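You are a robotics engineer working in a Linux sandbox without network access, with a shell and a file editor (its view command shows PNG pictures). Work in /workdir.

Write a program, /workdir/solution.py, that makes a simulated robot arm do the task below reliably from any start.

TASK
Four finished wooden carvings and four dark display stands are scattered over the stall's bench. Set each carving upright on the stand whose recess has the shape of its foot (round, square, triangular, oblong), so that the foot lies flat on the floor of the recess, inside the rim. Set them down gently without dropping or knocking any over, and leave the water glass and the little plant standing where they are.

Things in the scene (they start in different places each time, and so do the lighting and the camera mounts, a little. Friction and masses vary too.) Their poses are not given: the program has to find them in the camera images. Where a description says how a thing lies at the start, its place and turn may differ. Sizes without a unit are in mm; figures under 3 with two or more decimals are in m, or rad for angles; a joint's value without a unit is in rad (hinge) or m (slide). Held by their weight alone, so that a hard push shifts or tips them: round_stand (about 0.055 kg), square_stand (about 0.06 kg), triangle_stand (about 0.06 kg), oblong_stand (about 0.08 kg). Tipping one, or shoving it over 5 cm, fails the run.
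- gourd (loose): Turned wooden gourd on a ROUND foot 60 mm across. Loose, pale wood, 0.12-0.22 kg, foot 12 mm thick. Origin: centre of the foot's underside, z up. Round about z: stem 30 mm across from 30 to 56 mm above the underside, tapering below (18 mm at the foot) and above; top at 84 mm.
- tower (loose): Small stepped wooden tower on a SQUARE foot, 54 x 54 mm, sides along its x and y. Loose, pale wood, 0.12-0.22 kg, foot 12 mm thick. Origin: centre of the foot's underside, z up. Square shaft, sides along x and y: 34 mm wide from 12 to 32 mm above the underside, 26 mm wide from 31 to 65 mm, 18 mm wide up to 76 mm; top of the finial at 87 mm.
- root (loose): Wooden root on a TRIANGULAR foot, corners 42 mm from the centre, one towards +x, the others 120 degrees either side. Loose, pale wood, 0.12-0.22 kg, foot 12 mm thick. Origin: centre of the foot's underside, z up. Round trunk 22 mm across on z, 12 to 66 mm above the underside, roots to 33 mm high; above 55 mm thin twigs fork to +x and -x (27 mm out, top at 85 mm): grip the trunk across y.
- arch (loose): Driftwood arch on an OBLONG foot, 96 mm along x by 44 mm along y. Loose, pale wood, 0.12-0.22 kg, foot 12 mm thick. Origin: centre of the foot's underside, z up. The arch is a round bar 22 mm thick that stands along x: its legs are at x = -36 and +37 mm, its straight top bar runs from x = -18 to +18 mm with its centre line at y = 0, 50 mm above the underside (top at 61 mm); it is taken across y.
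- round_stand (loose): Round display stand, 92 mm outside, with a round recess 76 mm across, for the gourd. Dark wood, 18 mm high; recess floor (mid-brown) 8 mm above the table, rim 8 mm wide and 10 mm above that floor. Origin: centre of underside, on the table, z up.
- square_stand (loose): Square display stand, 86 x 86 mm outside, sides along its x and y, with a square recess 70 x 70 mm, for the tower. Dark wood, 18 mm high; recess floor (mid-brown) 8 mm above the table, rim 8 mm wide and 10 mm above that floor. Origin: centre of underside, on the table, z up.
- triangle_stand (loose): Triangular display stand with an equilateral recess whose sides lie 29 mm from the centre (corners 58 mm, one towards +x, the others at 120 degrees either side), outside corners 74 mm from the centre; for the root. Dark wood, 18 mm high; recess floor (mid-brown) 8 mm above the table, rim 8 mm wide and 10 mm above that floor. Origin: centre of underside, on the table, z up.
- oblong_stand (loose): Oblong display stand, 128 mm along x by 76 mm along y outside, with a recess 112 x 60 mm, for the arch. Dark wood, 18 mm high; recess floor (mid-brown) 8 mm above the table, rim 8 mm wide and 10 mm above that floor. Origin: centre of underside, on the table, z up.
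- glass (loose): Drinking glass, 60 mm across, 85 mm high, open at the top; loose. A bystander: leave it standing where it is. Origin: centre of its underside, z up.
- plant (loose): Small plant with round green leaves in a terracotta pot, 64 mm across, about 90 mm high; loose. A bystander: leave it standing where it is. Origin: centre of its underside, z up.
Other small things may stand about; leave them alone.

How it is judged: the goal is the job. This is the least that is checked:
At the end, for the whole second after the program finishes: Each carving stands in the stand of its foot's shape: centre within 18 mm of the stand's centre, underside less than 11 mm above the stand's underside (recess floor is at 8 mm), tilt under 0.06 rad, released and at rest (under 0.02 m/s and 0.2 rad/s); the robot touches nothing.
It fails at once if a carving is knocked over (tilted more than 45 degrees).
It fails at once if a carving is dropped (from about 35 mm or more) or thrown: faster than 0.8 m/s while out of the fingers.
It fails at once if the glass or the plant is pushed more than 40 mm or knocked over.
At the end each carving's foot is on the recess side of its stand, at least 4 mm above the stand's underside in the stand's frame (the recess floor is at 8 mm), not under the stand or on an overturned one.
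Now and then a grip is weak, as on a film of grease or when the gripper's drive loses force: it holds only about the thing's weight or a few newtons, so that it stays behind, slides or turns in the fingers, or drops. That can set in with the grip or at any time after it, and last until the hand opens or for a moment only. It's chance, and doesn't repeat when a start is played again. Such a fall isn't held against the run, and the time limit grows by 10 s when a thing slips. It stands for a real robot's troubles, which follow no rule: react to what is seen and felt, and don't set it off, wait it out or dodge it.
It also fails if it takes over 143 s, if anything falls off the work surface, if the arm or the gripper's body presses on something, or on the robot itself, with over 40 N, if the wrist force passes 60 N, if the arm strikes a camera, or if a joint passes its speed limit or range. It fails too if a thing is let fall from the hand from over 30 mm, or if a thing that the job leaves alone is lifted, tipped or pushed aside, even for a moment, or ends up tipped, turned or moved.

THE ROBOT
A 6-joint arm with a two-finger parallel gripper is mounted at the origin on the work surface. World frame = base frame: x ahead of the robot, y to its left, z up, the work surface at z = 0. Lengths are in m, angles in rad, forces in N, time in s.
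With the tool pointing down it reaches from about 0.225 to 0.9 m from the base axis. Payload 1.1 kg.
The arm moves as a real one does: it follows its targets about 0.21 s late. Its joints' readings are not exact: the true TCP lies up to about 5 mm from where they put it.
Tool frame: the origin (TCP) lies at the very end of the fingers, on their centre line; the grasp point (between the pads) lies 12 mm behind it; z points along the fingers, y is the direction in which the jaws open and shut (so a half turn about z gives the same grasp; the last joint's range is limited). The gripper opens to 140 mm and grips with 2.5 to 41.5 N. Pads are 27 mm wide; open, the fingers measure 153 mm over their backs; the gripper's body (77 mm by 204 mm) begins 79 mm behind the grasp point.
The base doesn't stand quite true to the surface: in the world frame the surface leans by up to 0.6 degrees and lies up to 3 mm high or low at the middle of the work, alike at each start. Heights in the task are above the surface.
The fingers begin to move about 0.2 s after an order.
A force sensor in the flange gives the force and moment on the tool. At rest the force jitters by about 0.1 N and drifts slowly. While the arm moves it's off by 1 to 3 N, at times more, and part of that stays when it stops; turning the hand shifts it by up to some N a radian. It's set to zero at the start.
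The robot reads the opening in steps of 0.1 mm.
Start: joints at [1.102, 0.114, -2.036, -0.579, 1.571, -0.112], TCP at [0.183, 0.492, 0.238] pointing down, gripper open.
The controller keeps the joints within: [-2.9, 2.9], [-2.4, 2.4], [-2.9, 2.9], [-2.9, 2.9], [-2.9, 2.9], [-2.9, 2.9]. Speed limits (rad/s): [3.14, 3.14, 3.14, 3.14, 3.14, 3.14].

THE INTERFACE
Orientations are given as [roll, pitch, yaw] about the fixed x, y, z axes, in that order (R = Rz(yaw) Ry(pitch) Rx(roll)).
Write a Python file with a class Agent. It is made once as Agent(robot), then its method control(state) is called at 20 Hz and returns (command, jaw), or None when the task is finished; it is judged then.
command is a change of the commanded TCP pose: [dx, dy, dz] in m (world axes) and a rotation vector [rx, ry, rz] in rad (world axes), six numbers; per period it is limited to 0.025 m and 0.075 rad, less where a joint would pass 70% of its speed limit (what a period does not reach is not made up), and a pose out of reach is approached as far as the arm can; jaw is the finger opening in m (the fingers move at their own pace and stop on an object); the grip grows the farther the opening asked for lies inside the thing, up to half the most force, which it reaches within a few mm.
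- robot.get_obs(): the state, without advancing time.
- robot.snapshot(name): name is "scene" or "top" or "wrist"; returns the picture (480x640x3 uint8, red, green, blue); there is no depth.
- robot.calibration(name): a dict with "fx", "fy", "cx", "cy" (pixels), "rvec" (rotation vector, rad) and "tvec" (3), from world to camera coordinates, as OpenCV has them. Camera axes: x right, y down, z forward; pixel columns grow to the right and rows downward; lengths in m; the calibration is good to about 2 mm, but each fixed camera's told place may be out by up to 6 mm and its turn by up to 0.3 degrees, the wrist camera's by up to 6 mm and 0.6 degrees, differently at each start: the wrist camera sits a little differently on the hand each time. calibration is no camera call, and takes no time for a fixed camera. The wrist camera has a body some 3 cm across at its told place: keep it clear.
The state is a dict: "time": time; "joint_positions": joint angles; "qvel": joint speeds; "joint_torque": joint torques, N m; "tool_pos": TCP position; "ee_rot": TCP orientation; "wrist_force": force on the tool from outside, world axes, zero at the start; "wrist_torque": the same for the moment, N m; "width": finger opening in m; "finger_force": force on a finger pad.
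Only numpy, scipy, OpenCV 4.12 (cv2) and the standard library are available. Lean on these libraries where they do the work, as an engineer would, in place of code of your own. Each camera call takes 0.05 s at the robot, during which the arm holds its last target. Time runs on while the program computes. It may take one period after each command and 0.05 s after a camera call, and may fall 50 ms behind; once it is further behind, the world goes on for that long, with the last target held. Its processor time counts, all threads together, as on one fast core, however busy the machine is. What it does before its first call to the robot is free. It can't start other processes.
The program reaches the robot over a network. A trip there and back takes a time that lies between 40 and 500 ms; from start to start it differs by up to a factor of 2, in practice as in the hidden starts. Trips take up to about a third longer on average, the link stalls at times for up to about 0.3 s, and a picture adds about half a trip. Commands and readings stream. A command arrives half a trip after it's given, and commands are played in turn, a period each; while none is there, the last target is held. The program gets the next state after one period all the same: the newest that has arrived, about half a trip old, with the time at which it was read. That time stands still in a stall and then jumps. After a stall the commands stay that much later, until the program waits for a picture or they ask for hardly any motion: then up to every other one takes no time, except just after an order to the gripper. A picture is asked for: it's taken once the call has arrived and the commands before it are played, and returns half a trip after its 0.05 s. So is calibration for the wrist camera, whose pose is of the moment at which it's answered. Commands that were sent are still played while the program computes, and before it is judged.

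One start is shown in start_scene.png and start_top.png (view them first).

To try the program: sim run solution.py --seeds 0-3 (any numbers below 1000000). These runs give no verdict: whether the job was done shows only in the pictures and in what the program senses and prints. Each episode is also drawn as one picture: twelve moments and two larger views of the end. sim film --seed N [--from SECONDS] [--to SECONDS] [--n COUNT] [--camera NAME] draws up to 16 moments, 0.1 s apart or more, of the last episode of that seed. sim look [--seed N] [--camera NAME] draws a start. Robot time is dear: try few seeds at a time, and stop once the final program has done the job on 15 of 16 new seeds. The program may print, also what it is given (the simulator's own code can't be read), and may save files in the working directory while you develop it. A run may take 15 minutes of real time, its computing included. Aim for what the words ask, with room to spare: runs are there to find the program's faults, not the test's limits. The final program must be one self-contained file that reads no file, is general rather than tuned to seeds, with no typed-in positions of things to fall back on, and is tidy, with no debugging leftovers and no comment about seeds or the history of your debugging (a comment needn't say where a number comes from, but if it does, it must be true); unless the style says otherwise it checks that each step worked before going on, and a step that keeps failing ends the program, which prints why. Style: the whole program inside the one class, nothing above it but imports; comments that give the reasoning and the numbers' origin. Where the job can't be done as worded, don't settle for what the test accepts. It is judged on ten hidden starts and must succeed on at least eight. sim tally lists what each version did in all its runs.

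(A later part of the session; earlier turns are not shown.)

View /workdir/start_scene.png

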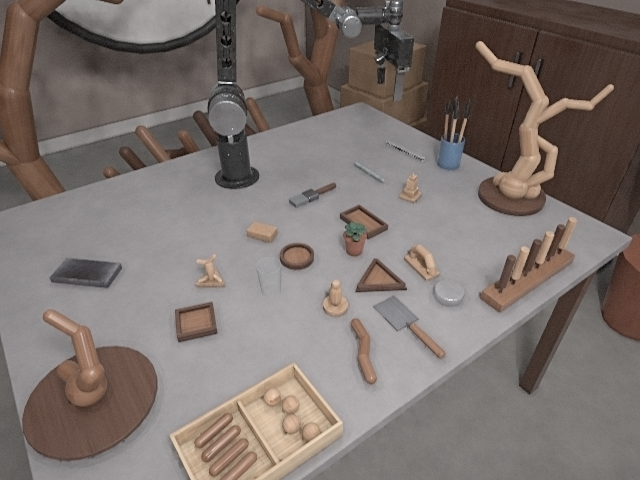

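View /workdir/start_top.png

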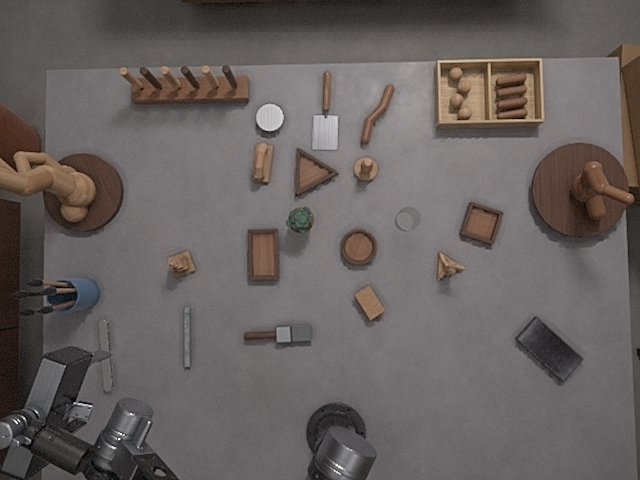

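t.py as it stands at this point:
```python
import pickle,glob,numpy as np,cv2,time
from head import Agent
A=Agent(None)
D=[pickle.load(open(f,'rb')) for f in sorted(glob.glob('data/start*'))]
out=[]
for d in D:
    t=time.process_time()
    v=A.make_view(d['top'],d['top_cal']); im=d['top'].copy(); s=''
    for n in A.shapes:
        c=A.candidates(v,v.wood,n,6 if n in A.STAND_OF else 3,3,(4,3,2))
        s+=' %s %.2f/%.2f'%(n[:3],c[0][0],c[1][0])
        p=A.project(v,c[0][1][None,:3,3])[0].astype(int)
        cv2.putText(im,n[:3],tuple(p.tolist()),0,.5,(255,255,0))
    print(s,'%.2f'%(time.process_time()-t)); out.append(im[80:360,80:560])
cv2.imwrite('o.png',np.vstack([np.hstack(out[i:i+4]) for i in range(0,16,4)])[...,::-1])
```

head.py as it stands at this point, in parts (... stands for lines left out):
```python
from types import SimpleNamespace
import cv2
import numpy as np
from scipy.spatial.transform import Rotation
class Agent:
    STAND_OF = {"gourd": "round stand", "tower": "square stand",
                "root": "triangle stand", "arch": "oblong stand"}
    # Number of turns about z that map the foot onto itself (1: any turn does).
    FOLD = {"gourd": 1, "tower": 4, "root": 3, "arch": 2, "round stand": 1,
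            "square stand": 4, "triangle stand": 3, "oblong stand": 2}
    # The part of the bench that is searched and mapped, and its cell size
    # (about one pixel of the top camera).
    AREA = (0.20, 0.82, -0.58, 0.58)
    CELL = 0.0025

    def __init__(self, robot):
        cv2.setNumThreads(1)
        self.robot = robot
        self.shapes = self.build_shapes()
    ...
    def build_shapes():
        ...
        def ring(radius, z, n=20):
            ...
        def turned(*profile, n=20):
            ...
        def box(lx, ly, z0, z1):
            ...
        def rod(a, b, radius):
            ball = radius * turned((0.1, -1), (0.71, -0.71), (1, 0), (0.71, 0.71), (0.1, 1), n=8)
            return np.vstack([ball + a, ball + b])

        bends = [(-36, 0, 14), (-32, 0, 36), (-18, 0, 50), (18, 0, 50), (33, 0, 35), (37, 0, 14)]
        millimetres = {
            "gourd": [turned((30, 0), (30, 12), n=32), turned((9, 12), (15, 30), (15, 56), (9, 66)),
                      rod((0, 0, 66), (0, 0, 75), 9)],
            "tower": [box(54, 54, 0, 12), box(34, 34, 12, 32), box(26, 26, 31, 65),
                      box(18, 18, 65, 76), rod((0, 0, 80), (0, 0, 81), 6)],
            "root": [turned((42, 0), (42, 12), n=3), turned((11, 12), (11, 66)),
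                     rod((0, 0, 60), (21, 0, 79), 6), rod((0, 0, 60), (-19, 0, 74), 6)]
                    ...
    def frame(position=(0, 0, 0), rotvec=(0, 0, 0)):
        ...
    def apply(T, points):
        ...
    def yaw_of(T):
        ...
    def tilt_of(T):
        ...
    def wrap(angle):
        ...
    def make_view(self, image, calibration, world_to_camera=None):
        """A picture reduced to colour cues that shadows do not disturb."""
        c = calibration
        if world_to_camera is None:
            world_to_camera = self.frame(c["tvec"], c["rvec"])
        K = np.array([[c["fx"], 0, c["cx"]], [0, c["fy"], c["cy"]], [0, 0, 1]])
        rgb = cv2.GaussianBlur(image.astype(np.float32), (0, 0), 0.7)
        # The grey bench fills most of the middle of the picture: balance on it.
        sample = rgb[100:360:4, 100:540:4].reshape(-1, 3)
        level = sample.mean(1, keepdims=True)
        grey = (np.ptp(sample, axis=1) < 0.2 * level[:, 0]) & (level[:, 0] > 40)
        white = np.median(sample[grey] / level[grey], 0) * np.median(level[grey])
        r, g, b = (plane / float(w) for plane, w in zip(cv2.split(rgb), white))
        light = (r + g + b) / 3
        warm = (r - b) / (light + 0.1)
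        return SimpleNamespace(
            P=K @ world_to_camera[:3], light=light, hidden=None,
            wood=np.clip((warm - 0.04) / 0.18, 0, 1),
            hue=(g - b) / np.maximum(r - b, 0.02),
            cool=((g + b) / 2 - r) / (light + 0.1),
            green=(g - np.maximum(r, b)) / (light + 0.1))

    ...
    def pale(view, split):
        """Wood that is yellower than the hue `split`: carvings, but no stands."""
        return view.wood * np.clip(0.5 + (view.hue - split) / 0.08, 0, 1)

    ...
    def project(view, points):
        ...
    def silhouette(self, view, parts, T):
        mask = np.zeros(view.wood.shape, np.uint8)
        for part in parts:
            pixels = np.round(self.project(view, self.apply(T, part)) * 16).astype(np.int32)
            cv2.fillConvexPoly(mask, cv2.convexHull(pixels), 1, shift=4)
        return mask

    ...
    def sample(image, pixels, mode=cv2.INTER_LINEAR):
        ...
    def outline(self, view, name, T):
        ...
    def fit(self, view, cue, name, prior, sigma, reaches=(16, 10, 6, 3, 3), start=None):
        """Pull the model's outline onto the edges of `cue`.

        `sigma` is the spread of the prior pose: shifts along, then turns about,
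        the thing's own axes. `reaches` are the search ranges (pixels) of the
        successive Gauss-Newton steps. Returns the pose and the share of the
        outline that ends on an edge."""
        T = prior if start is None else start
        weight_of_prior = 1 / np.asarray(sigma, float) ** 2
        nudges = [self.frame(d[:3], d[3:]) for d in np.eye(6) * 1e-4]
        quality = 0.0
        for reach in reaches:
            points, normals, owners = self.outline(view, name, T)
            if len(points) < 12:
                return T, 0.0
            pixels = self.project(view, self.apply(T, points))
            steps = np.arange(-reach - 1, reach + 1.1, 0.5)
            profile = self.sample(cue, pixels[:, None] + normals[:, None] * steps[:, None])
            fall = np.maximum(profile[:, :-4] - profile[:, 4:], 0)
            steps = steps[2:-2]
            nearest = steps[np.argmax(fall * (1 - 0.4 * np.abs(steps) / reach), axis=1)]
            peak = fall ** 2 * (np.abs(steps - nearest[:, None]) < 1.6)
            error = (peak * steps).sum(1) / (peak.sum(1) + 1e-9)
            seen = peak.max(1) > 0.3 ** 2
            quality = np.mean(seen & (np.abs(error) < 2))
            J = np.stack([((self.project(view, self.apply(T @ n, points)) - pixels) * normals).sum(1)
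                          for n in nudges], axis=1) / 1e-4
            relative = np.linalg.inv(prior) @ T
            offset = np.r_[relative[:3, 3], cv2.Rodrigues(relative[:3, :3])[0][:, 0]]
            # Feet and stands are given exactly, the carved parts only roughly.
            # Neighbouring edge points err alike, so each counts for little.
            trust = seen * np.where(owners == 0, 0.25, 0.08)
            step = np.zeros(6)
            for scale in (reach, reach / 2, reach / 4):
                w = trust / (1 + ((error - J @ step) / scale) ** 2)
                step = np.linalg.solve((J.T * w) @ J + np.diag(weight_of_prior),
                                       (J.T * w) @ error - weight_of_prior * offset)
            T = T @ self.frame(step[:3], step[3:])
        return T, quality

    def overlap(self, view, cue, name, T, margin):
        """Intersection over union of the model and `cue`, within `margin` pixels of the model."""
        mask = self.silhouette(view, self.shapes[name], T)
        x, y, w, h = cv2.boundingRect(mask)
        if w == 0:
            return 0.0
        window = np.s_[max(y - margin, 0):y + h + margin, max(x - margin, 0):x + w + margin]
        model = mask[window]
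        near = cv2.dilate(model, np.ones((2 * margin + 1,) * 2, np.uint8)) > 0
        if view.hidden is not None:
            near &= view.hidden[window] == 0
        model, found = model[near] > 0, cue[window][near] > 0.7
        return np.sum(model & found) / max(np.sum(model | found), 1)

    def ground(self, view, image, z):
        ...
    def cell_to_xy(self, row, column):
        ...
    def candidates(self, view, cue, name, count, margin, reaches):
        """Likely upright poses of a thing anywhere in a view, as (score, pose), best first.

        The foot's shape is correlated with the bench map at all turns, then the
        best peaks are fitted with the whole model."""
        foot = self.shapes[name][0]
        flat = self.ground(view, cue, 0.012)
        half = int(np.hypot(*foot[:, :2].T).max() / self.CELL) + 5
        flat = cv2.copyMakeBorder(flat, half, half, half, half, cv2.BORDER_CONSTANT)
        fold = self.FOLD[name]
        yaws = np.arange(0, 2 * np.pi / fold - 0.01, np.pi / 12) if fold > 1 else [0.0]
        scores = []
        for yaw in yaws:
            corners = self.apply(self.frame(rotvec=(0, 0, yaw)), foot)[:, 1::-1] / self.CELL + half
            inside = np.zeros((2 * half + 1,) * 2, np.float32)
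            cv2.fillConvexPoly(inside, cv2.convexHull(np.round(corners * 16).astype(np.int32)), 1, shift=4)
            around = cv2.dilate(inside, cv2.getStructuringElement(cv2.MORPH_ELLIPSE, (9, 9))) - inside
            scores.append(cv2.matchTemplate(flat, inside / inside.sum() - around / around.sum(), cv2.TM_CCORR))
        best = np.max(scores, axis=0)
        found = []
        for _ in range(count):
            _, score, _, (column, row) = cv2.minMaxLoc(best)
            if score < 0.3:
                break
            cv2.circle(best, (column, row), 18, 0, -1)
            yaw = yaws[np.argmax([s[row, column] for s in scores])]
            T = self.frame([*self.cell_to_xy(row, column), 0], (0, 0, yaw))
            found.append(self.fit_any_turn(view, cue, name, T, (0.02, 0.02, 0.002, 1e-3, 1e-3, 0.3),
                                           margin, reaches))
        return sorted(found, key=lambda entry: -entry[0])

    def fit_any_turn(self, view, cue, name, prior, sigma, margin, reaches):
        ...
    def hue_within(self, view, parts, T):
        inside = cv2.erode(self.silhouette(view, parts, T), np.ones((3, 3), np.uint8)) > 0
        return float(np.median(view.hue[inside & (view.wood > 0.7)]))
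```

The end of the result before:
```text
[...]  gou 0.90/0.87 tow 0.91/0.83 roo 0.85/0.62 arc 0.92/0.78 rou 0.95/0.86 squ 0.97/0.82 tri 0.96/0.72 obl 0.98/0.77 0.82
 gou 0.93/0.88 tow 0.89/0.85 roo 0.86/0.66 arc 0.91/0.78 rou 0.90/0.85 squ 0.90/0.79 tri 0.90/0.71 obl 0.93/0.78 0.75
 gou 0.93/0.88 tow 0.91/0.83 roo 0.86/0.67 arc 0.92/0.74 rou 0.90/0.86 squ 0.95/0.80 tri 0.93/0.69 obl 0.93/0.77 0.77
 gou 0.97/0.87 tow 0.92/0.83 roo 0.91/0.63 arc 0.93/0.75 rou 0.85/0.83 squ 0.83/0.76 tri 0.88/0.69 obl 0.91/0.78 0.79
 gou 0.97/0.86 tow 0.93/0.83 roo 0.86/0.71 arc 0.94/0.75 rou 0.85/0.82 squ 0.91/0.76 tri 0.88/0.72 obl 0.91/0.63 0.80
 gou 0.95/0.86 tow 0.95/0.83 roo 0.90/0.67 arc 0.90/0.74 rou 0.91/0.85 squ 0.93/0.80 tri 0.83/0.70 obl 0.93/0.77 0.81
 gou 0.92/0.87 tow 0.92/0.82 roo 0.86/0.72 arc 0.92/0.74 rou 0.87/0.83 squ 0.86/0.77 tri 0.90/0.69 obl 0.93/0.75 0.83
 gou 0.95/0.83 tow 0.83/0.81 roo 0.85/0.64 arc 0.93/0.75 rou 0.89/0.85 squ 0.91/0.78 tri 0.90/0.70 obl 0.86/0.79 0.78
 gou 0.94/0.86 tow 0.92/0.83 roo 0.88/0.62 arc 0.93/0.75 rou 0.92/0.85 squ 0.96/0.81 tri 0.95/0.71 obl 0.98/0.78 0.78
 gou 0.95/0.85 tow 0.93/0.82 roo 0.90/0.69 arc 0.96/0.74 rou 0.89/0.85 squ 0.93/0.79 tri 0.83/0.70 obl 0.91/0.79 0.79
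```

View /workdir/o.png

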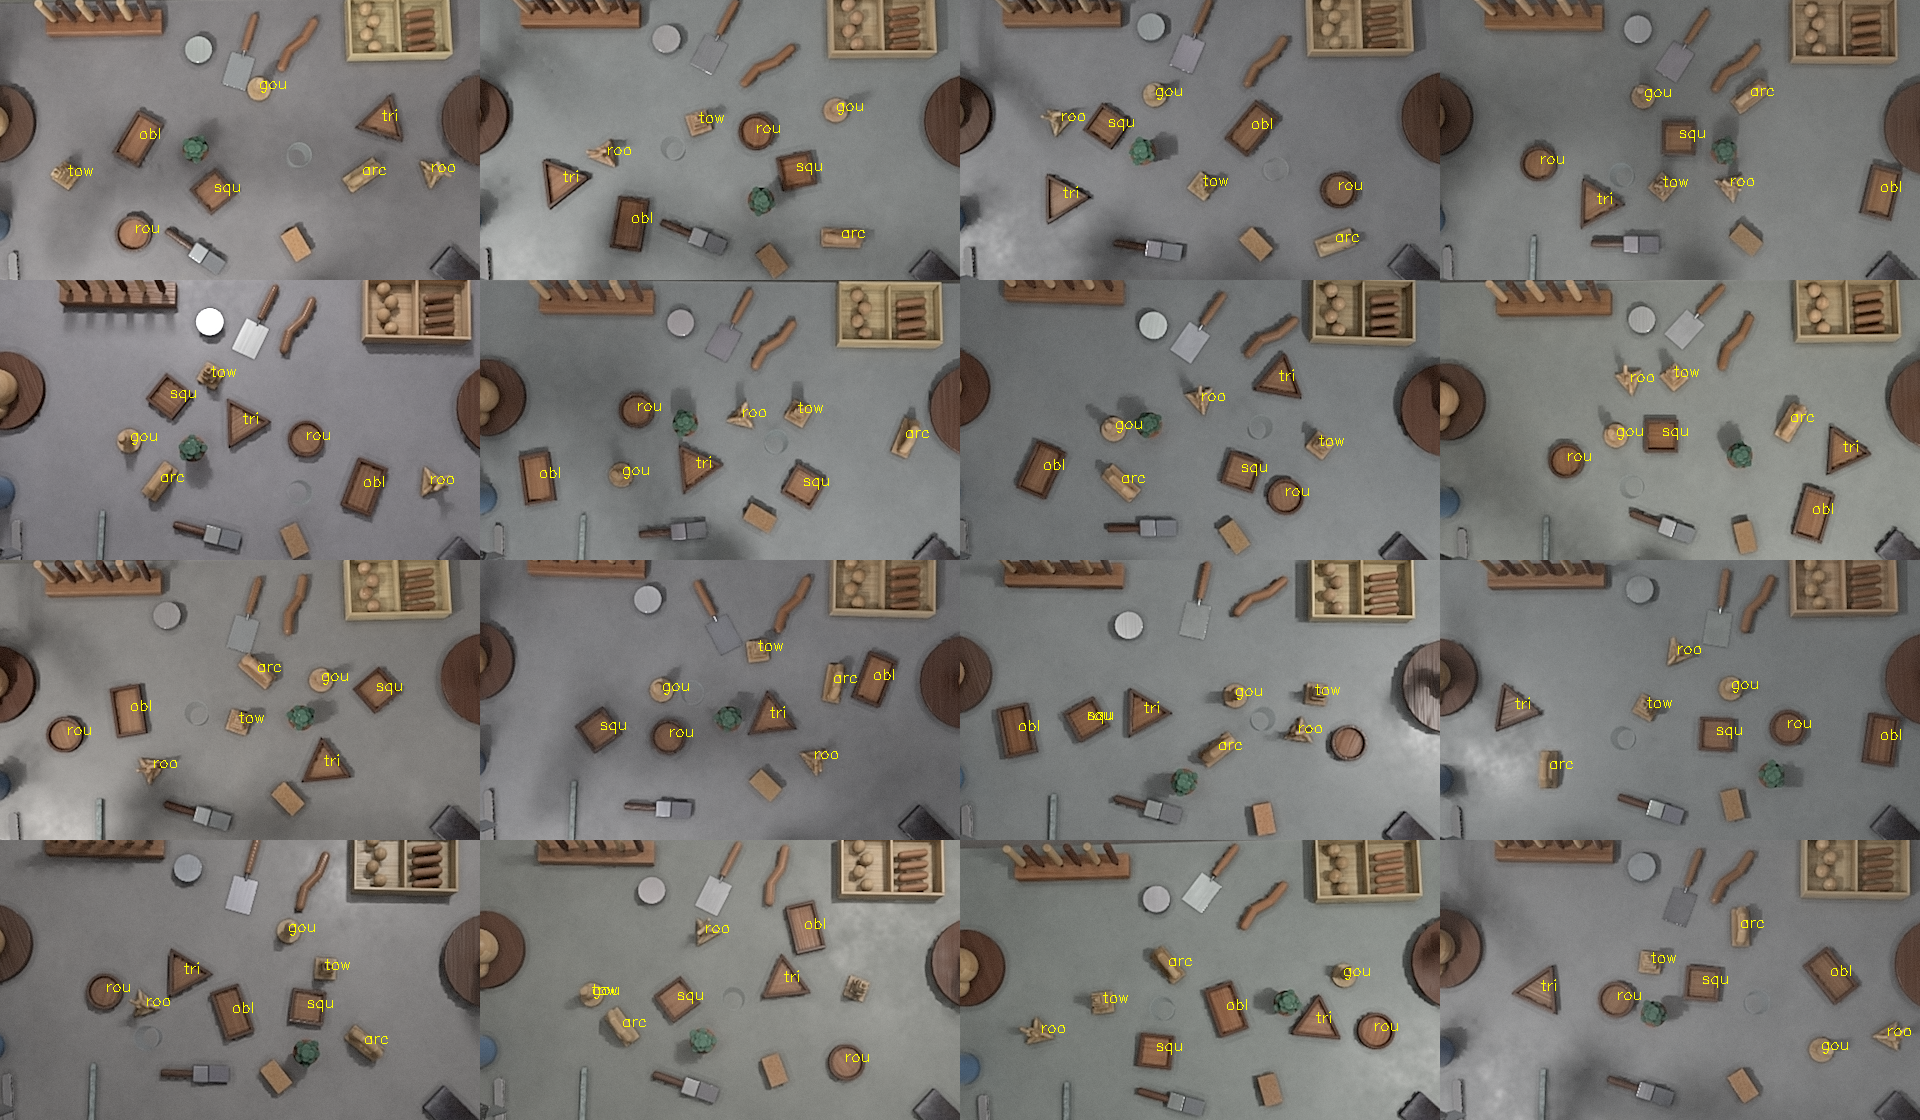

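```bash
cd /workdir; sed -i 's/cue\[window\]\[near\] > 0.7/cue[window][near] > 0.4/' head.py; cat > t2.py <<'E'
import pickle,glob,numpy as np,cv2,time
from head import Agent
np.set_printoptions(precision=4,suppress=True)
A=Agent(None);out=[]
for f in sorted(glob.glob('data/views*')):
    V=pickle.load(open(f,'rb'))[0]
    v=A.make_view(V[0]['im'],V[0]['cal'])
    for n in A.shapes:
        c=A.candidates(v,v.wood,n,6,3,(4,3,2)); T0=c[0][1]
        print(n,T0[:3,3],round(A.yaw_of(T0),3),[round(x[0],2) for x in c[:2]],A.hue_within(v,A.shapes[n],T0))
        for x in V[3:]:
            if x['n']!='wrist':continue
            w=A.make_view(x['im'],x['cal']); p=A.project(w,T0[None,:3,3])[0]
            if not(40<p[0]<600 and 40<p[1]<380):continue
            cue=A.pale(w,.47) if n in A.STAND_OF else w.wood
            t=time.process_time()
            s,T=A.fit_any_turn(w,cue,n,T0,(.02,.02,.01,.005,.005,.3),5,(20,12,6,3,3))
            t=time.process_time()-t
            T,q=A.fit(w,cue,n,T0,(.02,.02,.01,.005,.005,30),(3,),start=T)
            print('   ',T[:3,3],'%.3f iou %.2f q %.2f hue %.3f t %.3f'%(A.yaw_of(T),s,q,A.hue_within(w,A.shapes[n],T),t),p.round(),x['st']['ee_rot'][2].round(1))
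            if n in A.STAND_OF:
                im=cv2.resize(x['im'],None,fx=2,fy=2,interpolation=cv2.INTER_CUBIC)
                for q in A.project(w,A.apply(T,A.outline(w,n,T)[0])): cv2.circle(im,tuple(np.round(q*2+.5).astype(int).tolist()),1,(255,0,0),-1)
                c=A.project(w,T[None,:3,3]+[0,0,.035])[0]*2
                out.append(cv2.getRectSubPix(im,(320,320),tuple(c.tolist())))
while len(out)%6: out.append(out[0]*0)
cv2.imwrite('o.png',np.vstack([np.hstack(out[i:i+6]) for i in range(0,len(out),6)])[...,::-1])
E
python3 t2.py
```

View /workdir/o.png

```text
gourd [ 0.5164 -0.2899  0.0001] 0.03 [np.float64(0.82), np.float64(0.8)] 0.521180272102356
    [ 0.5024 -0.2854  0.0052] -0.097 iou 0.97 q 0.91 hue 0.510 t 0.015 [558. 228.] -0.2
    [ 0.5008 -0.2872  0.006 ] 0.039 iou 0.98 q 1.00 hue 0.507 t 0.014 [290. 177.] -0.6
tower [0.4538 0.3063 0.0001] 0.571 [np.float64(0.84), np.float64(0.82)] 0.5034381151199341
    [0.443  0.2978 0.0042] 0.612 iou 0.97 q 0.97 hue 0.508 t 0.013 [358. 198.] 0.6
    [0.4419 0.2988 0.0004] 0.610 iou 0.94 q 0.83 hue 0.489 t 0.016 [119. 280.] 0.0
root [ 0.6816 -0.1242  0.    ] -2.565 [np.float64(0.82), np.float64(0.7)] 0.528303325176239
    [ 0.6659 -0.124   0.0083] -2.494 iou 0.92 q 0.74 hue 0.518 t 0.077 [341.  69.] -0.2
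arch [ 0.5702 -0.1253  0.0001] 0.277 [np.float64(0.84), np.float64(0.77)] 0.5366132259368896
    [ 0.5544 -0.1274  0.0086] 0.286 iou 0.96 q 0.90 hue 0.524 t 0.023 [366. 205.] -0.2
    [ 0.5524 -0.1258 -0.0007] 0.277 iou 0.95 q 0.83 hue 0.513 t 0.018 [105. 231.] -0.6
round stand [ 0.479  -0.4653  0.0001] 0.02 [np.float64(0.98), np.float64(0.85)] 0.3946171700954437
    [ 0.4629 -0.4644 -0.0067] 0.024 iou 0.99 q 1.00 hue 0.386 t 0.009 [494.  91.] -0.6
square stand [ 0.4208 -0.0839  0.0001] 0.376 [np.float64(0.95), np.float64(0.83)] 0.41666314005851746
    [ 0.4047 -0.0901 -0.0041] 0.386 iou 0.99 q 1.00 hue 0.370 t 0.011 [533. 313.] 0.0
    [ 0.4025 -0.0842 -0.0051] 0.387 iou 0.83 q 0.56 hue 0.406 t 0.010 [350. 359.] -0.2
    [ 0.4042 -0.0789 -0.0056] 0.360 iou 0.47 q 0.47 hue 0.365 t 0.010 [179. 373.] -0.6
triangle stand [0.284  0.3318 0.0001] 0.266 [np.float64(0.95), np.float64(0.73)] 0.39762356877326965
    [ 0.2684  0.322  -0.009 ] 0.264 iou 0.78 q 0.68 hue 0.392 t 0.011 [234. 327.] 0.6
oblong stand [0.5571 0.1282 0.0002] 0.545 [np.float64(0.96), np.float64(0.79)] 0.408765584230423
    [ 0.5451  0.1202 -0.0013] 0.539 iou 0.99 q 1.00 hue 0.398 t 0.010 [590. 216.] 0.6
    [0.543  0.1234 0.0001] 0.534 iou 0.99 q 0.98 hue 0.397 t 0.011 [310. 168.] 0.0
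    [ 0.5486  0.1195 -0.0014] 0.540 iou 0.98 q 1.00 hue 0.398 t 0.010 [404. 197.] 1.5
    [ 0.546   0.1311 -0.0044] 0.534 iou 0.94 q 0.92 hue 0.391 t 0.013 [276. 257.] -1.5
    [ 0.5414  0.1271 -0.0039] 0.530 iou 0.97 q 0.89 hue 0.380 t 0.013 [ 97. 273.] -0.2
gourd [ 0.5275 -0.1203  0.0001] 0.007 [np.float64(0.86), np.float64(0.81)] 0.539118230342865
    [ 0.525  -0.1133  0.005 ] 0.026 iou 0.98 q 1.00 hue 0.529 t 0.016 [595. 202.] 0.0
    [ 0.5252 -0.1155  0.0076] 0.013 iou 0.97 q 0.94 hue 0.532 t 0.017 [368. 252.] -0.2
    [ 0.5229 -0.1161  0.0067] -0.078 iou 0.96 q 0.88 hue 0.522 t 0.018 [133. 271.] -0.6
tower [0.4772 0.4002 0.    ] 1.129 [np.float64(0.87), np.float64(0.81)] 0.5255160331726074
    [0.4737 0.3987 0.0097] 1.227 iou 0.98 q 0.97 hue 0.515 t 0.028 [281. 110.] 0.6
root [ 0.3844 -0.2631  0.    ] 2.523 [np.float64(0.84), np.float64(0.63)] 0.5431299209594727
    [ 0.3874 -0.2574  0.0066] 2.543 iou 0.87 q 0.71 hue 0.532 t 0.078 [534. 359.] -0.2
    [ 0.3851 -0.2589  0.0077] 2.539 iou 0.93 q 0.86 hue 0.533 t 0.074 [348. 309.] -0.6
arch [0.5259 0.2582 0.0001] 2.692 [np.float64(0.88), np.float64(0.78)] 0.5473968386650085
    [0.5217 0.2595 0.0082] 2.699 iou 0.96 q 0.89 hue 0.537 t 0.025 [454. 160.] 0.6
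    [0.5211 0.2578 0.0055] 2.691 iou 0.96 q 0.81 hue 0.537 t 0.025 [161. 204.] 0.0
round stand [0.5416 0.0072 0.0001] 0.026 [np.float64(0.98), np.float64(0.85)] 0.4121764600276947
    [ 0.5373  0.0087 -0.0032] 0.036 iou 0.99 q 1.00 hue 0.406 t 0.014 [450. 186.] 0.0
    [ 0.538   0.0044 -0.0057] 0.028 iou 0.92 q 0.83 hue 0.404 t 0.014 [389. 323.] 1.5
    [ 0.5398  0.0099 -0.0009] 0.014 iou 0.99 q 1.00 hue 0.402 t 0.015 [300. 119.] -1.5
    [ 0.5348  0.0137 -0.0034] 0.054 iou 0.98 q 1.00 hue 0.401 t 0.014 [229. 264.] -0.2
square stand [0.716  0.0591 0.0001] 1.31 [np.float64(0.97), np.float64(0.83)] 0.41621649265289307
    [ 0.7137  0.0592 -0.0046] 1.320 iou 0.98 q 1.00 hue 0.386 t 0.014 [579. 260.] 1.5
    [ 0.717   0.0635 -0.004 ] 1.312 iou 0.99 q 1.00 hue 0.396 t 0.015 [ 92. 168.] -1.5
    [ 0.7114  0.0655 -0.0016] 1.308 iou 0.96 q 0.80 hue 0.406 t 0.016 [106.  72.] -0.2
triangle stand [ 0.6504  0.2687 -0.    ] 0.371 [np.float64(0.94), np.float64(0.73)] 0.39315757155418396
    [ 0.6477  0.2739 -0.0023] 0.380 iou 0.97 q 0.92 hue 0.395 t 0.015 [128.  45.] 0.0
oblong stand [ 0.4933 -0.3468  0.0002] 2.57 [np.float64(0.98), np.float64(0.78)] 0.4194501042366028
    [ 0.4891 -0.3395  0.0015] 2.570 iou 0.99 q 1.00 hue 0.412 t 0.016 [360. 161.] -0.6
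```

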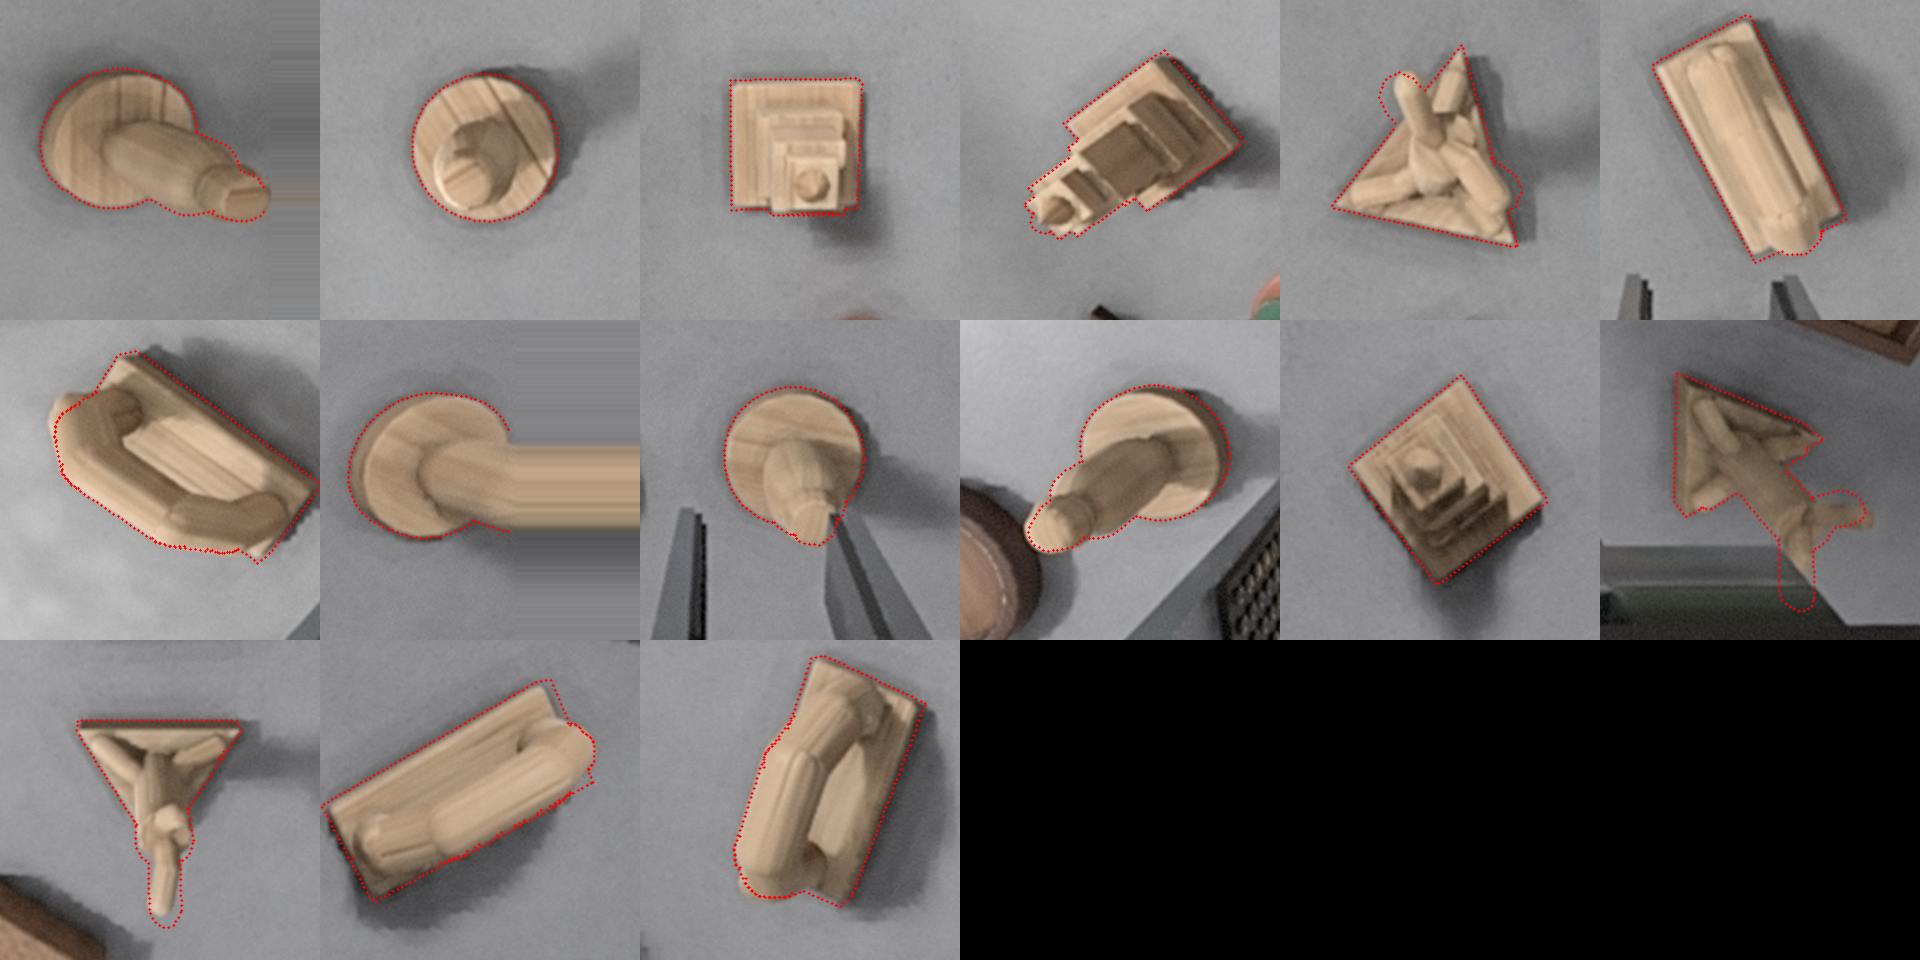

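```bash
cd /workdir; python3 - <<'E'
s=open('head.py').read()
s=s.replace("wood=np.clip((warm - 0.04) / 0.18, 0, 1)","wood=np.clip(warm / 0.42, 0, 1)")
s=s.replace("peak.max(1) > 0.3 ** 2","peak.max(1) > 0.14 ** 2")
s=s.replace("cue[window][near] > 0.4","cue[window][near] > (0.5 if name in self.STAND_OF else 0.25)")
s=s.replace("AREA = (0.20,","AREA = (0.12,").replace("if score < 0.3:","if score < 0.2:")
s=s.replace("view.wood > 0.7","view.wood > 0.4")
s=s.replace("rod((0, 0, 60), (21, 0, 79), 6), rod((0, 0, 60), (-19, 0, 74), 6)","rod((0, 0, 60), (21, 0, 79), 5), rod((0, 0, 60), (-19, 0, 77), 5)")
open('head.py','w').write(s)
E
python3 t.py; python3 t2.py | cut -c1-100
```

```text
 gou 0.96/0.88 tow 0.89/0.82 roo 0.89/0.73 arc 0.93/0.75 rou 0.90/0.86 squ 0.97/0.82 tri 0.95/0.72 obl 0.94/0.61 0.90
 gou 0.95/0.87 tow 0.92/0.85 roo 0.91/0.73 arc 0.95/0.76 rou 0.98/0.85 squ 0.96/0.84 tri 0.91/0.70 obl 0.96/0.80 0.79
 gou 0.91/0.87 tow 0.90/0.82 roo 0.81/0.71 arc 0.89/0.74 rou 0.98/0.86 squ 0.95/0.83 tri 0.91/0.70 obl 0.96/0.79 0.84
 gou 0.89/0.87 tow 0.87/0.81 roo 0.84/0.71 arc 0.91/0.78 rou 0.92/0.84 squ 0.97/0.81 tri 0.95/0.73 obl 0.94/0.80 0.86
 gou 0.94/0.85 tow 0.91/0.82 roo 0.88/0.63 arc 0.94/0.77 rou 0.97/0.86 squ 0.96/0.83 tri 0.94/0.70 obl 0.96/0.80 0.85
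 gou 0.94/0.86 tow 0.94/0.85 roo 0.92/0.72 arc 0.92/0.77 rou 0.97/0.85 squ 0.95/0.83 tri 0.94/0.72 obl 0.96/0.79 0.86
 gou 0.97/0.85 tow 0.90/0.84 roo 0.87/0.73 arc 0.95/0.78 rou 0.96/0.84 squ 0.93/0.85 tri 0.94/0.74 obl 0.96/0.79 0.80
 gou 0.95/0.89 tow 0.93/0.84 roo 0.87/0.66 arc 0.93/0.77 rou 0.96/0.84 squ 0.97/0.82 tri 0.94/0.72 obl 0.94/0.78 0.81
 gou 0.91/0.88 tow 0.90/0.83 roo 0.81/0.72 arc 0.93/0.73 rou 0.93/0.86 squ 0.97/0.81 tri 0.96/0.74 obl 0.97/0.79 0.77
 gou 0.93/0.88 tow 0.91/0.83 roo 0.91/0.69 arc 0.94/0.77 rou 0.95/0.84 squ 0.92/0.82 tri 0.95/0.71 obl 0.97/0.79 0.78
 gou 0.94/0.82 tow 0.84/0.84 roo 0.82/0.70 arc 0.93/0.75 rou 0.89/0.85 squ 0.96/0.80 tri 0.94/0.74 obl 0.98/0.62 0.75
 gou 0.96/0.85 tow 0.86/0.82 roo 0.88/0.72 arc 0.85/0.74 rou 0.98/0.84 squ 0.96/0.83 tri 0.72/0.70 obl 0.98/0.80 0.76
 gou 0.81/0.78 tow 0.78/0.77 roo 0.76/0.70 arc 0.90/0.78 rou 0.92/0.84 squ 0.91/0.80 tri 0.92/0.72 obl 0.93/0.62 0.81
 gou 0.85/0.73 tow 0.77/0.73 roo 0.70/0.67 arc 0.85/0.75 rou 0.94/0.86 squ 0.96/0.83 tri 0.92/0.73 obl 0.92/0.64 0.77
 gou 0.87/0.87 tow 0.91/0.78 roo 0.90/0.74 arc 0.93/0.75 rou 0.97/0.84 squ 0.96/0.83 tri 0.94/0.74 obl 0.95/0.73 0.82
 gou 0.88/0.83 tow 0.84/0.80 roo 0.82/0.72 arc 0.89/0.73 rou 0.93/0.83 squ 0.96/0.80 tri 0.93/0.72 obl 0.98/0.79 0.80
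gourd [ 0.5147 -0.2885  0.0001] 0.035 [np.float64(0.96), np.float64(0.86)] 0.5211843848228455
    [ 0.5008 -0.2875  0.0015] 0.092 iou 0.92 q 0.96 hue 0.510 t 0.014 [557. 230.] -0.2
    [ 0.5004 -0.2869  0.0028] 0.053 iou 0.92 q 1.00 hue 0.507 t 0.014 [289. 179.] -0.6
tower [0.4539 0.3069 0.0001] 0.569 [np.float64(0.91), np.float64(0.84)] 0.5037713050842285
    [0.4424 0.2975 0.0005] 0.611 iou 0.86 q 0.98 hue 0.508 t 0.018 [357. 198.] 0.6
    [ 0.4409  0.3003 -0.0021] 0.607 iou 0.78 q 0.90 hue 0.489 t 0.023 [119. 280.] 0.0
root [ 0.6837 -0.1202  0.    ] -2.423 [np.float64(0.82), np.float64(0.73)] 0.5280883312225342
    [ 0.6661 -0.1243  0.0049] -2.499 iou 0.87 q 0.81 hue 0.518 t 0.073 [335.  67.] -0.2
arch [ 0.567  -0.1259  0.0001] 0.307 [np.float64(0.91), np.float64(0.76)] 0.5366215705871582
    [ 0.5541 -0.1274  0.0073] 0.288 iou 0.91 q 0.92 hue 0.524 t 0.022 [367. 209.] -0.2
    [ 0.5528 -0.1203 -0.0065] 0.294 iou 0.91 q 0.89 hue 0.514 t 0.024 [108. 234.] -0.6
round stand [ 0.4784 -0.4654 -0.0001] -0.008 [np.float64(0.98), np.float64(0.84)] 0.3955274522304535
    [ 0.4628 -0.4647 -0.0079] -0.002 iou 0.99 q 1.00 hue 0.387 t 0.012 [494.  92.] -0.6
square stand [ 0.4206 -0.0852 -0.0001] 0.375 [np.float64(0.94), np.float64(0.83)] 0.4175146520137787
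    [ 0.4028 -0.0934 -0.0085] 0.385 iou 0.98 q 1.00 hue 0.375 t 0.013 [535. 313.] 0.0
    [ 0.4015 -0.0841 -0.0071] 0.389 iou 0.83 q 0.55 hue 0.406 t 0.014 [351. 359.] -0.2
    [ 0.4039 -0.0628 -0.0261] 0.377 iou 0.36 q 0.38 hue 0.400 t 0.015 [180. 372.] -0.6
triangle stand [ 0.2825  0.3303 -0.    ] 0.268 [np.float64(0.94), np.float64(0.73)] 0.39573094248771
    [ 0.2664  0.3214 -0.0121] 0.262 iou 0.79 q 0.68 hue 0.395 t 0.015 [234. 329.] 0.6
oblong stand [ 0.5567  0.1261 -0.0001] 0.533 [np.float64(0.94), np.float64(0.79)] 0.4087648093700409
    [ 0.5457  0.1184 -0.0037] 0.538 iou 0.99 q 1.00 hue 0.399 t 0.015 [592. 217.] 0.6
    [ 0.5383  0.1186 -0.0253] 0.529 iou 0.87 q 0.93 hue 0.401 t 0.011 [312. 168.] 0.0
    [ 0.5627  0.1111 -0.0342] 0.543 iou 0.86 q 0.85 hue 0.402 t 0.012 [404. 200.] 1.5
    [ 0.5521  0.1413 -0.043 ] 0.528 iou 0.84 q 0.89 hue 0.394 t 0.014 [277. 255.] -1.5
    [ 0.5327  0.1511 -0.0413] 0.529 iou 0.83 q 0.87 hue 0.389 t 0.013 [100. 273.] -0.2
gourd [ 0.5268 -0.1202  0.0001] 0.005 [np.float64(0.95), np.float64(0.88)] 0.5390682220458984
    [ 0.5246 -0.1151  0.0028] 0.045 iou 0.95 q 1.00 hue 0.529 t 0.017 [594. 203.] 0.0
    [ 0.5242 -0.1157  0.0047] -0.031 iou 0.92 q 0.96 hue 0.532 t 0.018 [368. 253.] -0.2
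    [ 0.5228 -0.1131  0.0032] -0.108 iou 0.92 q 0.91 hue 0.522 t 0.018 [134. 272.] -0.6
tower [0.4783 0.3984 0.    ] 1.126 [np.float64(0.88), np.float64(0.84)] 0.5254248380661011
    [0.4737 0.399  0.0069] 1.232 iou 0.94 q 0.99 hue 0.515 t 0.021 [284. 110.] 0.6
root [ 0.3861 -0.2643  0.0001] 2.57 [np.float64(0.88), np.float64(0.7)] 0.5438412427902222
    [ 0.3845 -0.2591  0.0034] 2.543 iou 0.84 q 0.82 hue 0.532 t 0.065 [535. 358.] -0.2
    [ 0.3823 -0.257   0.0022] 2.536 iou 0.87 q 0.93 hue 0.534 t 0.066 [348. 307.] -0.6
arch [0.5251 0.2567 0.0001] 2.684 [np.float64(0.91), np.float64(0.77)] 0.5470225811004639
    [0.5218 0.259  0.0068] 2.698 iou 0.92 q 0.92 hue 0.537 t 0.025 [455. 162.] 0.6
    [0.5207 0.2593 0.0024] 2.692 iou 0.93 q 0.89 hue 0.537 t 0.025 [163. 205.] 0.0
    [ 0.5215  0.2641 -0.0026] 2.698 iou 0.86 q 0.71 hue 0.532 t 0.024 [304. 379.] -1.5
round stand [ 0.5401  0.0061 -0.0001] -0.014 [np.float64(0.95), np.float64(0.84)] 0.4122700095176697
    [ 0.5369  0.0078 -0.0061] -0.027 iou 0.98 q 1.00 hue 0.407 t 0.014 [451. 188.] 0.0
    [ 0.5385  0.0028 -0.0088] 0.008 iou 0.92 q 0.83 hue 0.405 t 0.013 [388. 324.] 1.5
    [ 0.5399  0.0098 -0.0026] -0.026 iou 0.99 q 1.00 hue 0.403 t 0.015 [302. 117.] -1.5
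    [ 0.5341  0.0146 -0.0062] 0.014 iou 0.98 q 1.00 hue 0.402 t 0.014 [230. 265.] -0.2
square stand [ 0.7148  0.0584 -0.0002] 1.316 [np.float64(0.95), np.float64(0.84)] 0.4161392152309418
    [ 0.7159  0.0578 -0.0082] 1.319 iou 0.98 q 1.00 hue 0.393 t 0.014 [577. 261.] 1.5
    [ 0.7173  0.0636 -0.0046] 1.313 iou 0.99 q 1.00 hue 0.398 t 0.015 [ 93. 167.] -1.5
    [ 0.713   0.078  -0.0303] 1.308 iou 0.90 q 0.92 hue 0.410 t 0.015 [107.  74.] -0.2
triangle stand [ 0.6498  0.2676 -0.0001] 0.371 [np.float64(0.92), np.float64(0.73)] 0.39287281036376
    [ 0.6512  0.2791 -0.0235] 0.378 iou 0.93 q 0.88 hue 0.397 t 0.014 [129.  46.] 0.0
oblong stand [ 0.4929 -0.3468 -0.0002] 2.57 [np.float64(0.97), np.float64(0.8)] 0.4198911786079407
    [ 0.4889 -0.3396 -0.0005] 2.571 iou 0.99 q 1.00 hue 0.412 t 0.014 [360. 161.] -0.6
```

```bash
cd /workdir; python3 - <<'E'
s=open('head.py').read()
s=s.replace("wood=np.clip(warm / 0.42, 0, 1)","wood=cv2.merge([np.clip((warm - 0.04) / 0.18, 0, 1), np.maximum(r - b, 0)])")
s=s.replace("np.clip(0.5 + (view.hue - split) / 0.08, 0, 1)","np.clip(0.5 + (view.hue - split) / 0.08, 0, 1)[..., None]")
s=s.replace("view.wood.shape","view.light.shape").replace("view.wood > 0.4","view.wood[..., 0] > 0.7")
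s=s.replace("cue[window][near] > (0.5 if name in self.STAND_OF else 0.25)","cue[window][near, 0] > (0.8 if name in self.STAND_OF else 0.4)")
s=s.replace("self.ground(view, cue, 0.012)","self.ground(view, cue[..., 0], 0.012)").replace("if score < 0.2:","if score < 0.3:")
a=s.index("            fall = np.maximum(profile"); b=s.index("            quality = np.mean")
s=s[:a]+'''            fall = np.maximum(profile[:, :-4] - profile[:, 4:], 0)
            steps = steps[2:-2]
            nearest = steps[np.argmax(fall[..., 0] * (1 - 0.4 * np.abs(steps) / reach), axis=1)]
            close = np.abs(steps - nearest[:, None]) < 2.1
            seen = (fall[..., 0] * close).max(1) > 0.3
            peak = fall[..., 1] ** 2 * close
            error = (peak * steps).sum(1) / (peak.sum(1) + 1e-9)
'''+s[b:]
s=s.replace("np.arange(-reach - 1, reach + 1.1, 0.5)","np.arange(-reach - 2, reach + 2.1, 0.5)")
open('head.py','w').write(s)
E
python3 t.py; python3 t2.py | cut -c1-100
```

```text
 gou 0.95/0.86 tow 0.91/0.83 roo 0.91/0.70 arc 0.94/0.76 rou 0.93/0.86 squ 0.96/0.81 tri 0.95/0.72 obl 0.95/0.83 0.86
 gou 0.97/0.86 tow 0.92/0.85 roo 0.92/0.74 arc 0.96/0.76 rou 0.98/0.85 squ 0.97/0.84 tri 0.95/0.72 obl 0.97/0.80 0.84
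 gou 0.95/0.88 tow 0.93/0.82 roo 0.89/0.74 arc 0.95/0.75 rou 0.98/0.86 squ 0.96/0.83 tri 0.92/0.71 obl 0.97/0.79 0.86
 gou 0.96/0.87 tow 0.94/0.82 roo 0.88/0.72 arc 0.95/0.76 rou 0.93/0.85 squ 0.96/0.82 tri 0.93/0.73 obl 0.94/0.80 0.86
 gou 0.97/0.85 tow 0.94/0.82 roo 0.89/0.73 arc 0.95/0.78 rou 0.97/0.86 squ 0.95/0.83 tri 0.96/0.72 obl 0.97/0.80 0.86
 gou 0.97/0.85 tow 0.94/0.84 roo 0.93/0.74 arc 0.95/0.74 rou 0.97/0.85 squ 0.97/0.82 tri 0.97/0.74 obl 0.96/0.80 0.89
 gou 0.93/0.85 tow 0.94/0.82 roo 0.88/0.69 arc 0.94/0.79 rou 0.96/0.85 squ 0.94/0.84 tri 0.95/0.74 obl 0.95/0.79 0.87
 gou 0.96/0.87 tow 0.92/0.84 roo 0.87/0.69 arc 0.93/0.78 rou 0.96/0.85 squ 0.95/0.83 tri 0.95/0.74 obl 0.96/0.82 0.83
 gou 0.97/0.88 tow 0.91/0.83 roo 0.88/0.70 arc 0.93/0.75 rou 0.94/0.86 squ 0.97/0.82 tri 0.96/0.71 obl 0.97/0.78 0.84
 gou 0.98/0.88 tow 0.94/0.82 roo 0.91/0.64 arc 0.93/0.76 rou 0.94/0.85 squ 0.92/0.81 tri 0.95/0.71 obl 0.96/0.78 0.87
 gou 0.96/0.85 tow 0.89/0.83 roo 0.87/0.73 arc 0.96/0.75 rou 0.88/0.85 squ 0.95/0.80 tri 0.95/0.74 obl 0.97/0.74 0.87
 gou 0.97/0.86 tow 0.93/0.84 roo 0.92/0.69 arc 0.87/0.75 rou 0.98/0.84 squ 0.97/0.83 tri 0.91/0.74 obl 0.98/0.80 0.90
 gou 0.85/0.84 tow 0.83/0.81 roo 0.82/0.74 arc 0.94/0.74 rou 0.94/0.85 squ 0.95/0.82 tri 0.95/0.73 obl 0.97/0.79 0.87
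 gou 0.92/0.78 tow 0.79/0.76 roo 0.83/0.63 arc 0.91/0.75 rou 0.95/0.86 squ 0.96/0.82 tri 0.95/0.71 obl 0.95/0.79 0.81
 gou 0.94/0.86 tow 0.95/0.82 roo 0.90/0.62 arc 0.95/0.75 rou 0.96/0.84 squ 0.97/0.83 tri 0.95/0.73 obl 0.95/0.80 0.83
 gou 0.93/0.86 tow 0.89/0.82 roo 0.88/0.70 arc 0.94/0.74 rou 0.95/0.84 squ 0.97/0.83 tri 0.90/0.71 obl 0.97/0.80 0.84
gourd [ 0.5155 -0.2879  0.0001] 0.04 [np.float64(0.93), np.float64(0.85)] 0.52132248878479
    [ 0.5001 -0.2885 -0.0001] 0.068 iou 0.91 q 0.88 hue 0.510 t 0.017 [556. 229.] -0.2
    [ 0.5002 -0.2861 -0.0008] 0.066 iou 0.86 q 1.00 hue 0.507 t 0.014 [288. 179.] -0.6
tower [0.4537 0.3063 0.0001] 0.594 [np.float64(0.92), np.float64(0.85)] 0.5036643743515015
    [ 0.4421  0.2966 -0.0027] 0.617 iou 0.80 q 0.97 hue 0.508 t 0.022 [358. 198.] 0.6
    [ 0.4392  0.3022 -0.005 ] 0.607 iou 0.39 q 0.84 hue 0.489 t 0.022 [119. 281.] 0.0
root [ 0.6832 -0.1229  0.0001] -2.515 [np.float64(0.86), np.float64(0.68)] 0.5284256935119629
    [ 0.6666 -0.1245  0.0008] -2.495 iou 0.90 q 0.80 hue 0.518 t 0.072 [339.  67.] -0.2
arch [ 0.5685 -0.1256  0.0001] 0.301 [np.float64(0.9), np.float64(0.76)] 0.536623477935791
    [ 0.553  -0.1277  0.0022] 0.288 iou 0.96 q 0.95 hue 0.525 t 0.025 [367. 207.] -0.2
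    [ 0.5528 -0.1219 -0.0054] 0.277 iou 0.76 q 0.81 hue 0.514 t 0.023 [106. 233.] -0.6
round stand [ 0.4791 -0.4654 -0.0002] -0.008 [np.float64(0.98), np.float64(0.85)] 0.3942091464996338
    [ 0.4628 -0.4645 -0.0075] 0.013 iou 0.99 q 1.00 hue 0.387 t 0.016 [494.  91.] -0.6
square stand [ 0.4212 -0.0837  0.    ] 0.381 [np.float64(0.95), np.float64(0.83)] 0.4167889952659607
    [ 0.4045 -0.0903 -0.0045] 0.385 iou 0.99 q 1.00 hue 0.371 t 0.016 [533. 313.] 0.0
    [ 0.4018 -0.0838 -0.0061] 0.394 iou 0.83 q 0.55 hue 0.406 t 0.016 [350. 359.] -0.2
    [ 0.4047 -0.0784 -0.005 ] 0.380 iou 0.47 q 0.48 hue 0.365 t 0.015 [179. 372.] -0.6
triangle stand [ 0.2837  0.3329 -0.    ] 0.266 [np.float64(0.94), np.float64(0.73)] 0.39616870880126
    [ 0.2649  0.322  -0.0132] 0.269 iou 0.78 q 0.68 hue 0.396 t 0.016 [233. 327.] 0.6
oblong stand [ 0.5574  0.1288 -0.0001] 0.536 [np.float64(0.96), np.float64(0.79)] 0.4084209799766540
    [ 0.5454  0.1196 -0.0022] 0.539 iou 0.99 q 1.00 hue 0.398 t 0.013 [590. 215.] 0.6
    [ 0.5429  0.1239 -0.001 ] 0.536 iou 0.98 q 1.00 hue 0.398 t 0.013 [309. 167.] 0.0
    [ 0.549   0.1195 -0.003 ] 0.539 iou 0.99 q 1.00 hue 0.399 t 0.013 [405. 197.] 1.5
    [ 0.5461  0.132  -0.0049] 0.534 iou 0.94 q 0.92 hue 0.391 t 0.012 [276. 258.] -1.5
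    [ 0.5415  0.1271 -0.0035] 0.531 iou 0.97 q 0.87 hue 0.380 t 0.015 [ 97. 272.] -0.2
gourd [ 0.5279 -0.1197  0.0001] 0.017 [np.float64(0.95), np.float64(0.88)] 0.5392083525657654
    [ 0.5241 -0.1171 -0.0002] 0.026 iou 0.97 q 1.00 hue 0.529 t 0.018 [594. 202.] 0.0
    [ 0.5231 -0.1156  0.0019] -0.006 iou 0.95 q 0.93 hue 0.532 t 0.019 [368. 252.] -0.2
    [ 0.5228 -0.1123  0.0015] 0.080 iou 0.89 q 0.83 hue 0.522 t 0.020 [132. 271.] -0.6
tower [0.4772 0.4004 0.    ] 1.19 [np.float64(0.92), np.float64(0.81)] 0.5258026123046875
    [0.4737 0.3996 0.0035] 1.226 iou 0.88 q 1.00 hue 0.515 t 0.022 [281. 109.] 0.6
root [ 0.387  -0.2639  0.0001] -1.634 [np.float64(0.9), np.float64(0.63)] 0.5438031554222107
    [ 0.3834 -0.2597  0.0021] 2.546 iou 0.85 q 0.78 hue 0.532 t 0.079 [535. 357.] -0.2
    [ 0.3816 -0.2569  0.0003] 2.539 iou 0.92 q 0.91 hue 0.534 t 0.081 [347. 306.] -0.6
arch [0.5256 0.2569 0.0001] 2.693 [np.float64(0.94), np.float64(0.77)] 0.5470225811004639
    [0.5222 0.2579 0.004 ] 2.698 iou 0.95 q 0.90 hue 0.537 t 0.028 [455. 161.] 0.6
    [0.5204 0.2599 0.0014] 2.693 iou 0.94 q 0.88 hue 0.537 t 0.028 [163. 204.] 0.0
    [ 0.5216  0.265  -0.0036] 2.699 iou 0.85 q 0.64 hue 0.532 t 0.028 [303. 380.] -1.5
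round stand [ 0.5424  0.008  -0.0001] -0.012 [np.float64(0.97), np.float64(0.84)] 0.4125908017158508
    [ 0.5372  0.0083 -0.005 ] -0.001 iou 0.99 q 1.00 hue 0.406 t 0.016 [449. 185.] 0.0
    [ 0.5384  0.0036 -0.0073] 0.045 iou 0.92 q 0.81 hue 0.404 t 0.015 [390. 322.] 1.5
    [ 0.5401  0.0101 -0.002 ] -0.022 iou 0.99 q 1.00 hue 0.403 t 0.017 [299. 120.] -1.5
    [ 0.5341  0.0148 -0.0055] -0.041 iou 0.98 q 1.00 hue 0.401 t 0.015 [228. 263.] -0.2
square stand [ 0.7171  0.06   -0.0001] 1.31 [np.float64(0.95), np.float64(0.83)] 0.41584962606430054
    [ 0.7145  0.0589 -0.0057] 1.318 iou 0.99 q 1.00 hue 0.389 t 0.016 [580. 259.] 1.5
    [ 0.7177  0.0641 -0.0049] 1.311 iou 0.99 q 1.00 hue 0.398 t 0.017 [ 91. 169.] -1.5
    [ 0.7114  0.0658 -0.0017] 1.309 iou 0.96 q 0.80 hue 0.406 t 0.018 [104.  71.] -0.2
triangle stand [ 0.6518  0.2705 -0.0001] 0.373 [np.float64(0.93), np.float64(0.73)] 0.39537519216537
    [ 0.648   0.2747 -0.0034] 0.379 iou 0.97 q 0.91 hue 0.395 t 0.016 [125.  43.] 0.0
oblong stand [ 0.494  -0.3468 -0.0002] 2.569 [np.float64(0.98), np.float64(0.79)] 0.4198911786079407
    [ 0.4891 -0.3393  0.0004] 2.571 iou 0.99 q 1.00 hue 0.412 t 0.017 [359. 160.] -0.6
```

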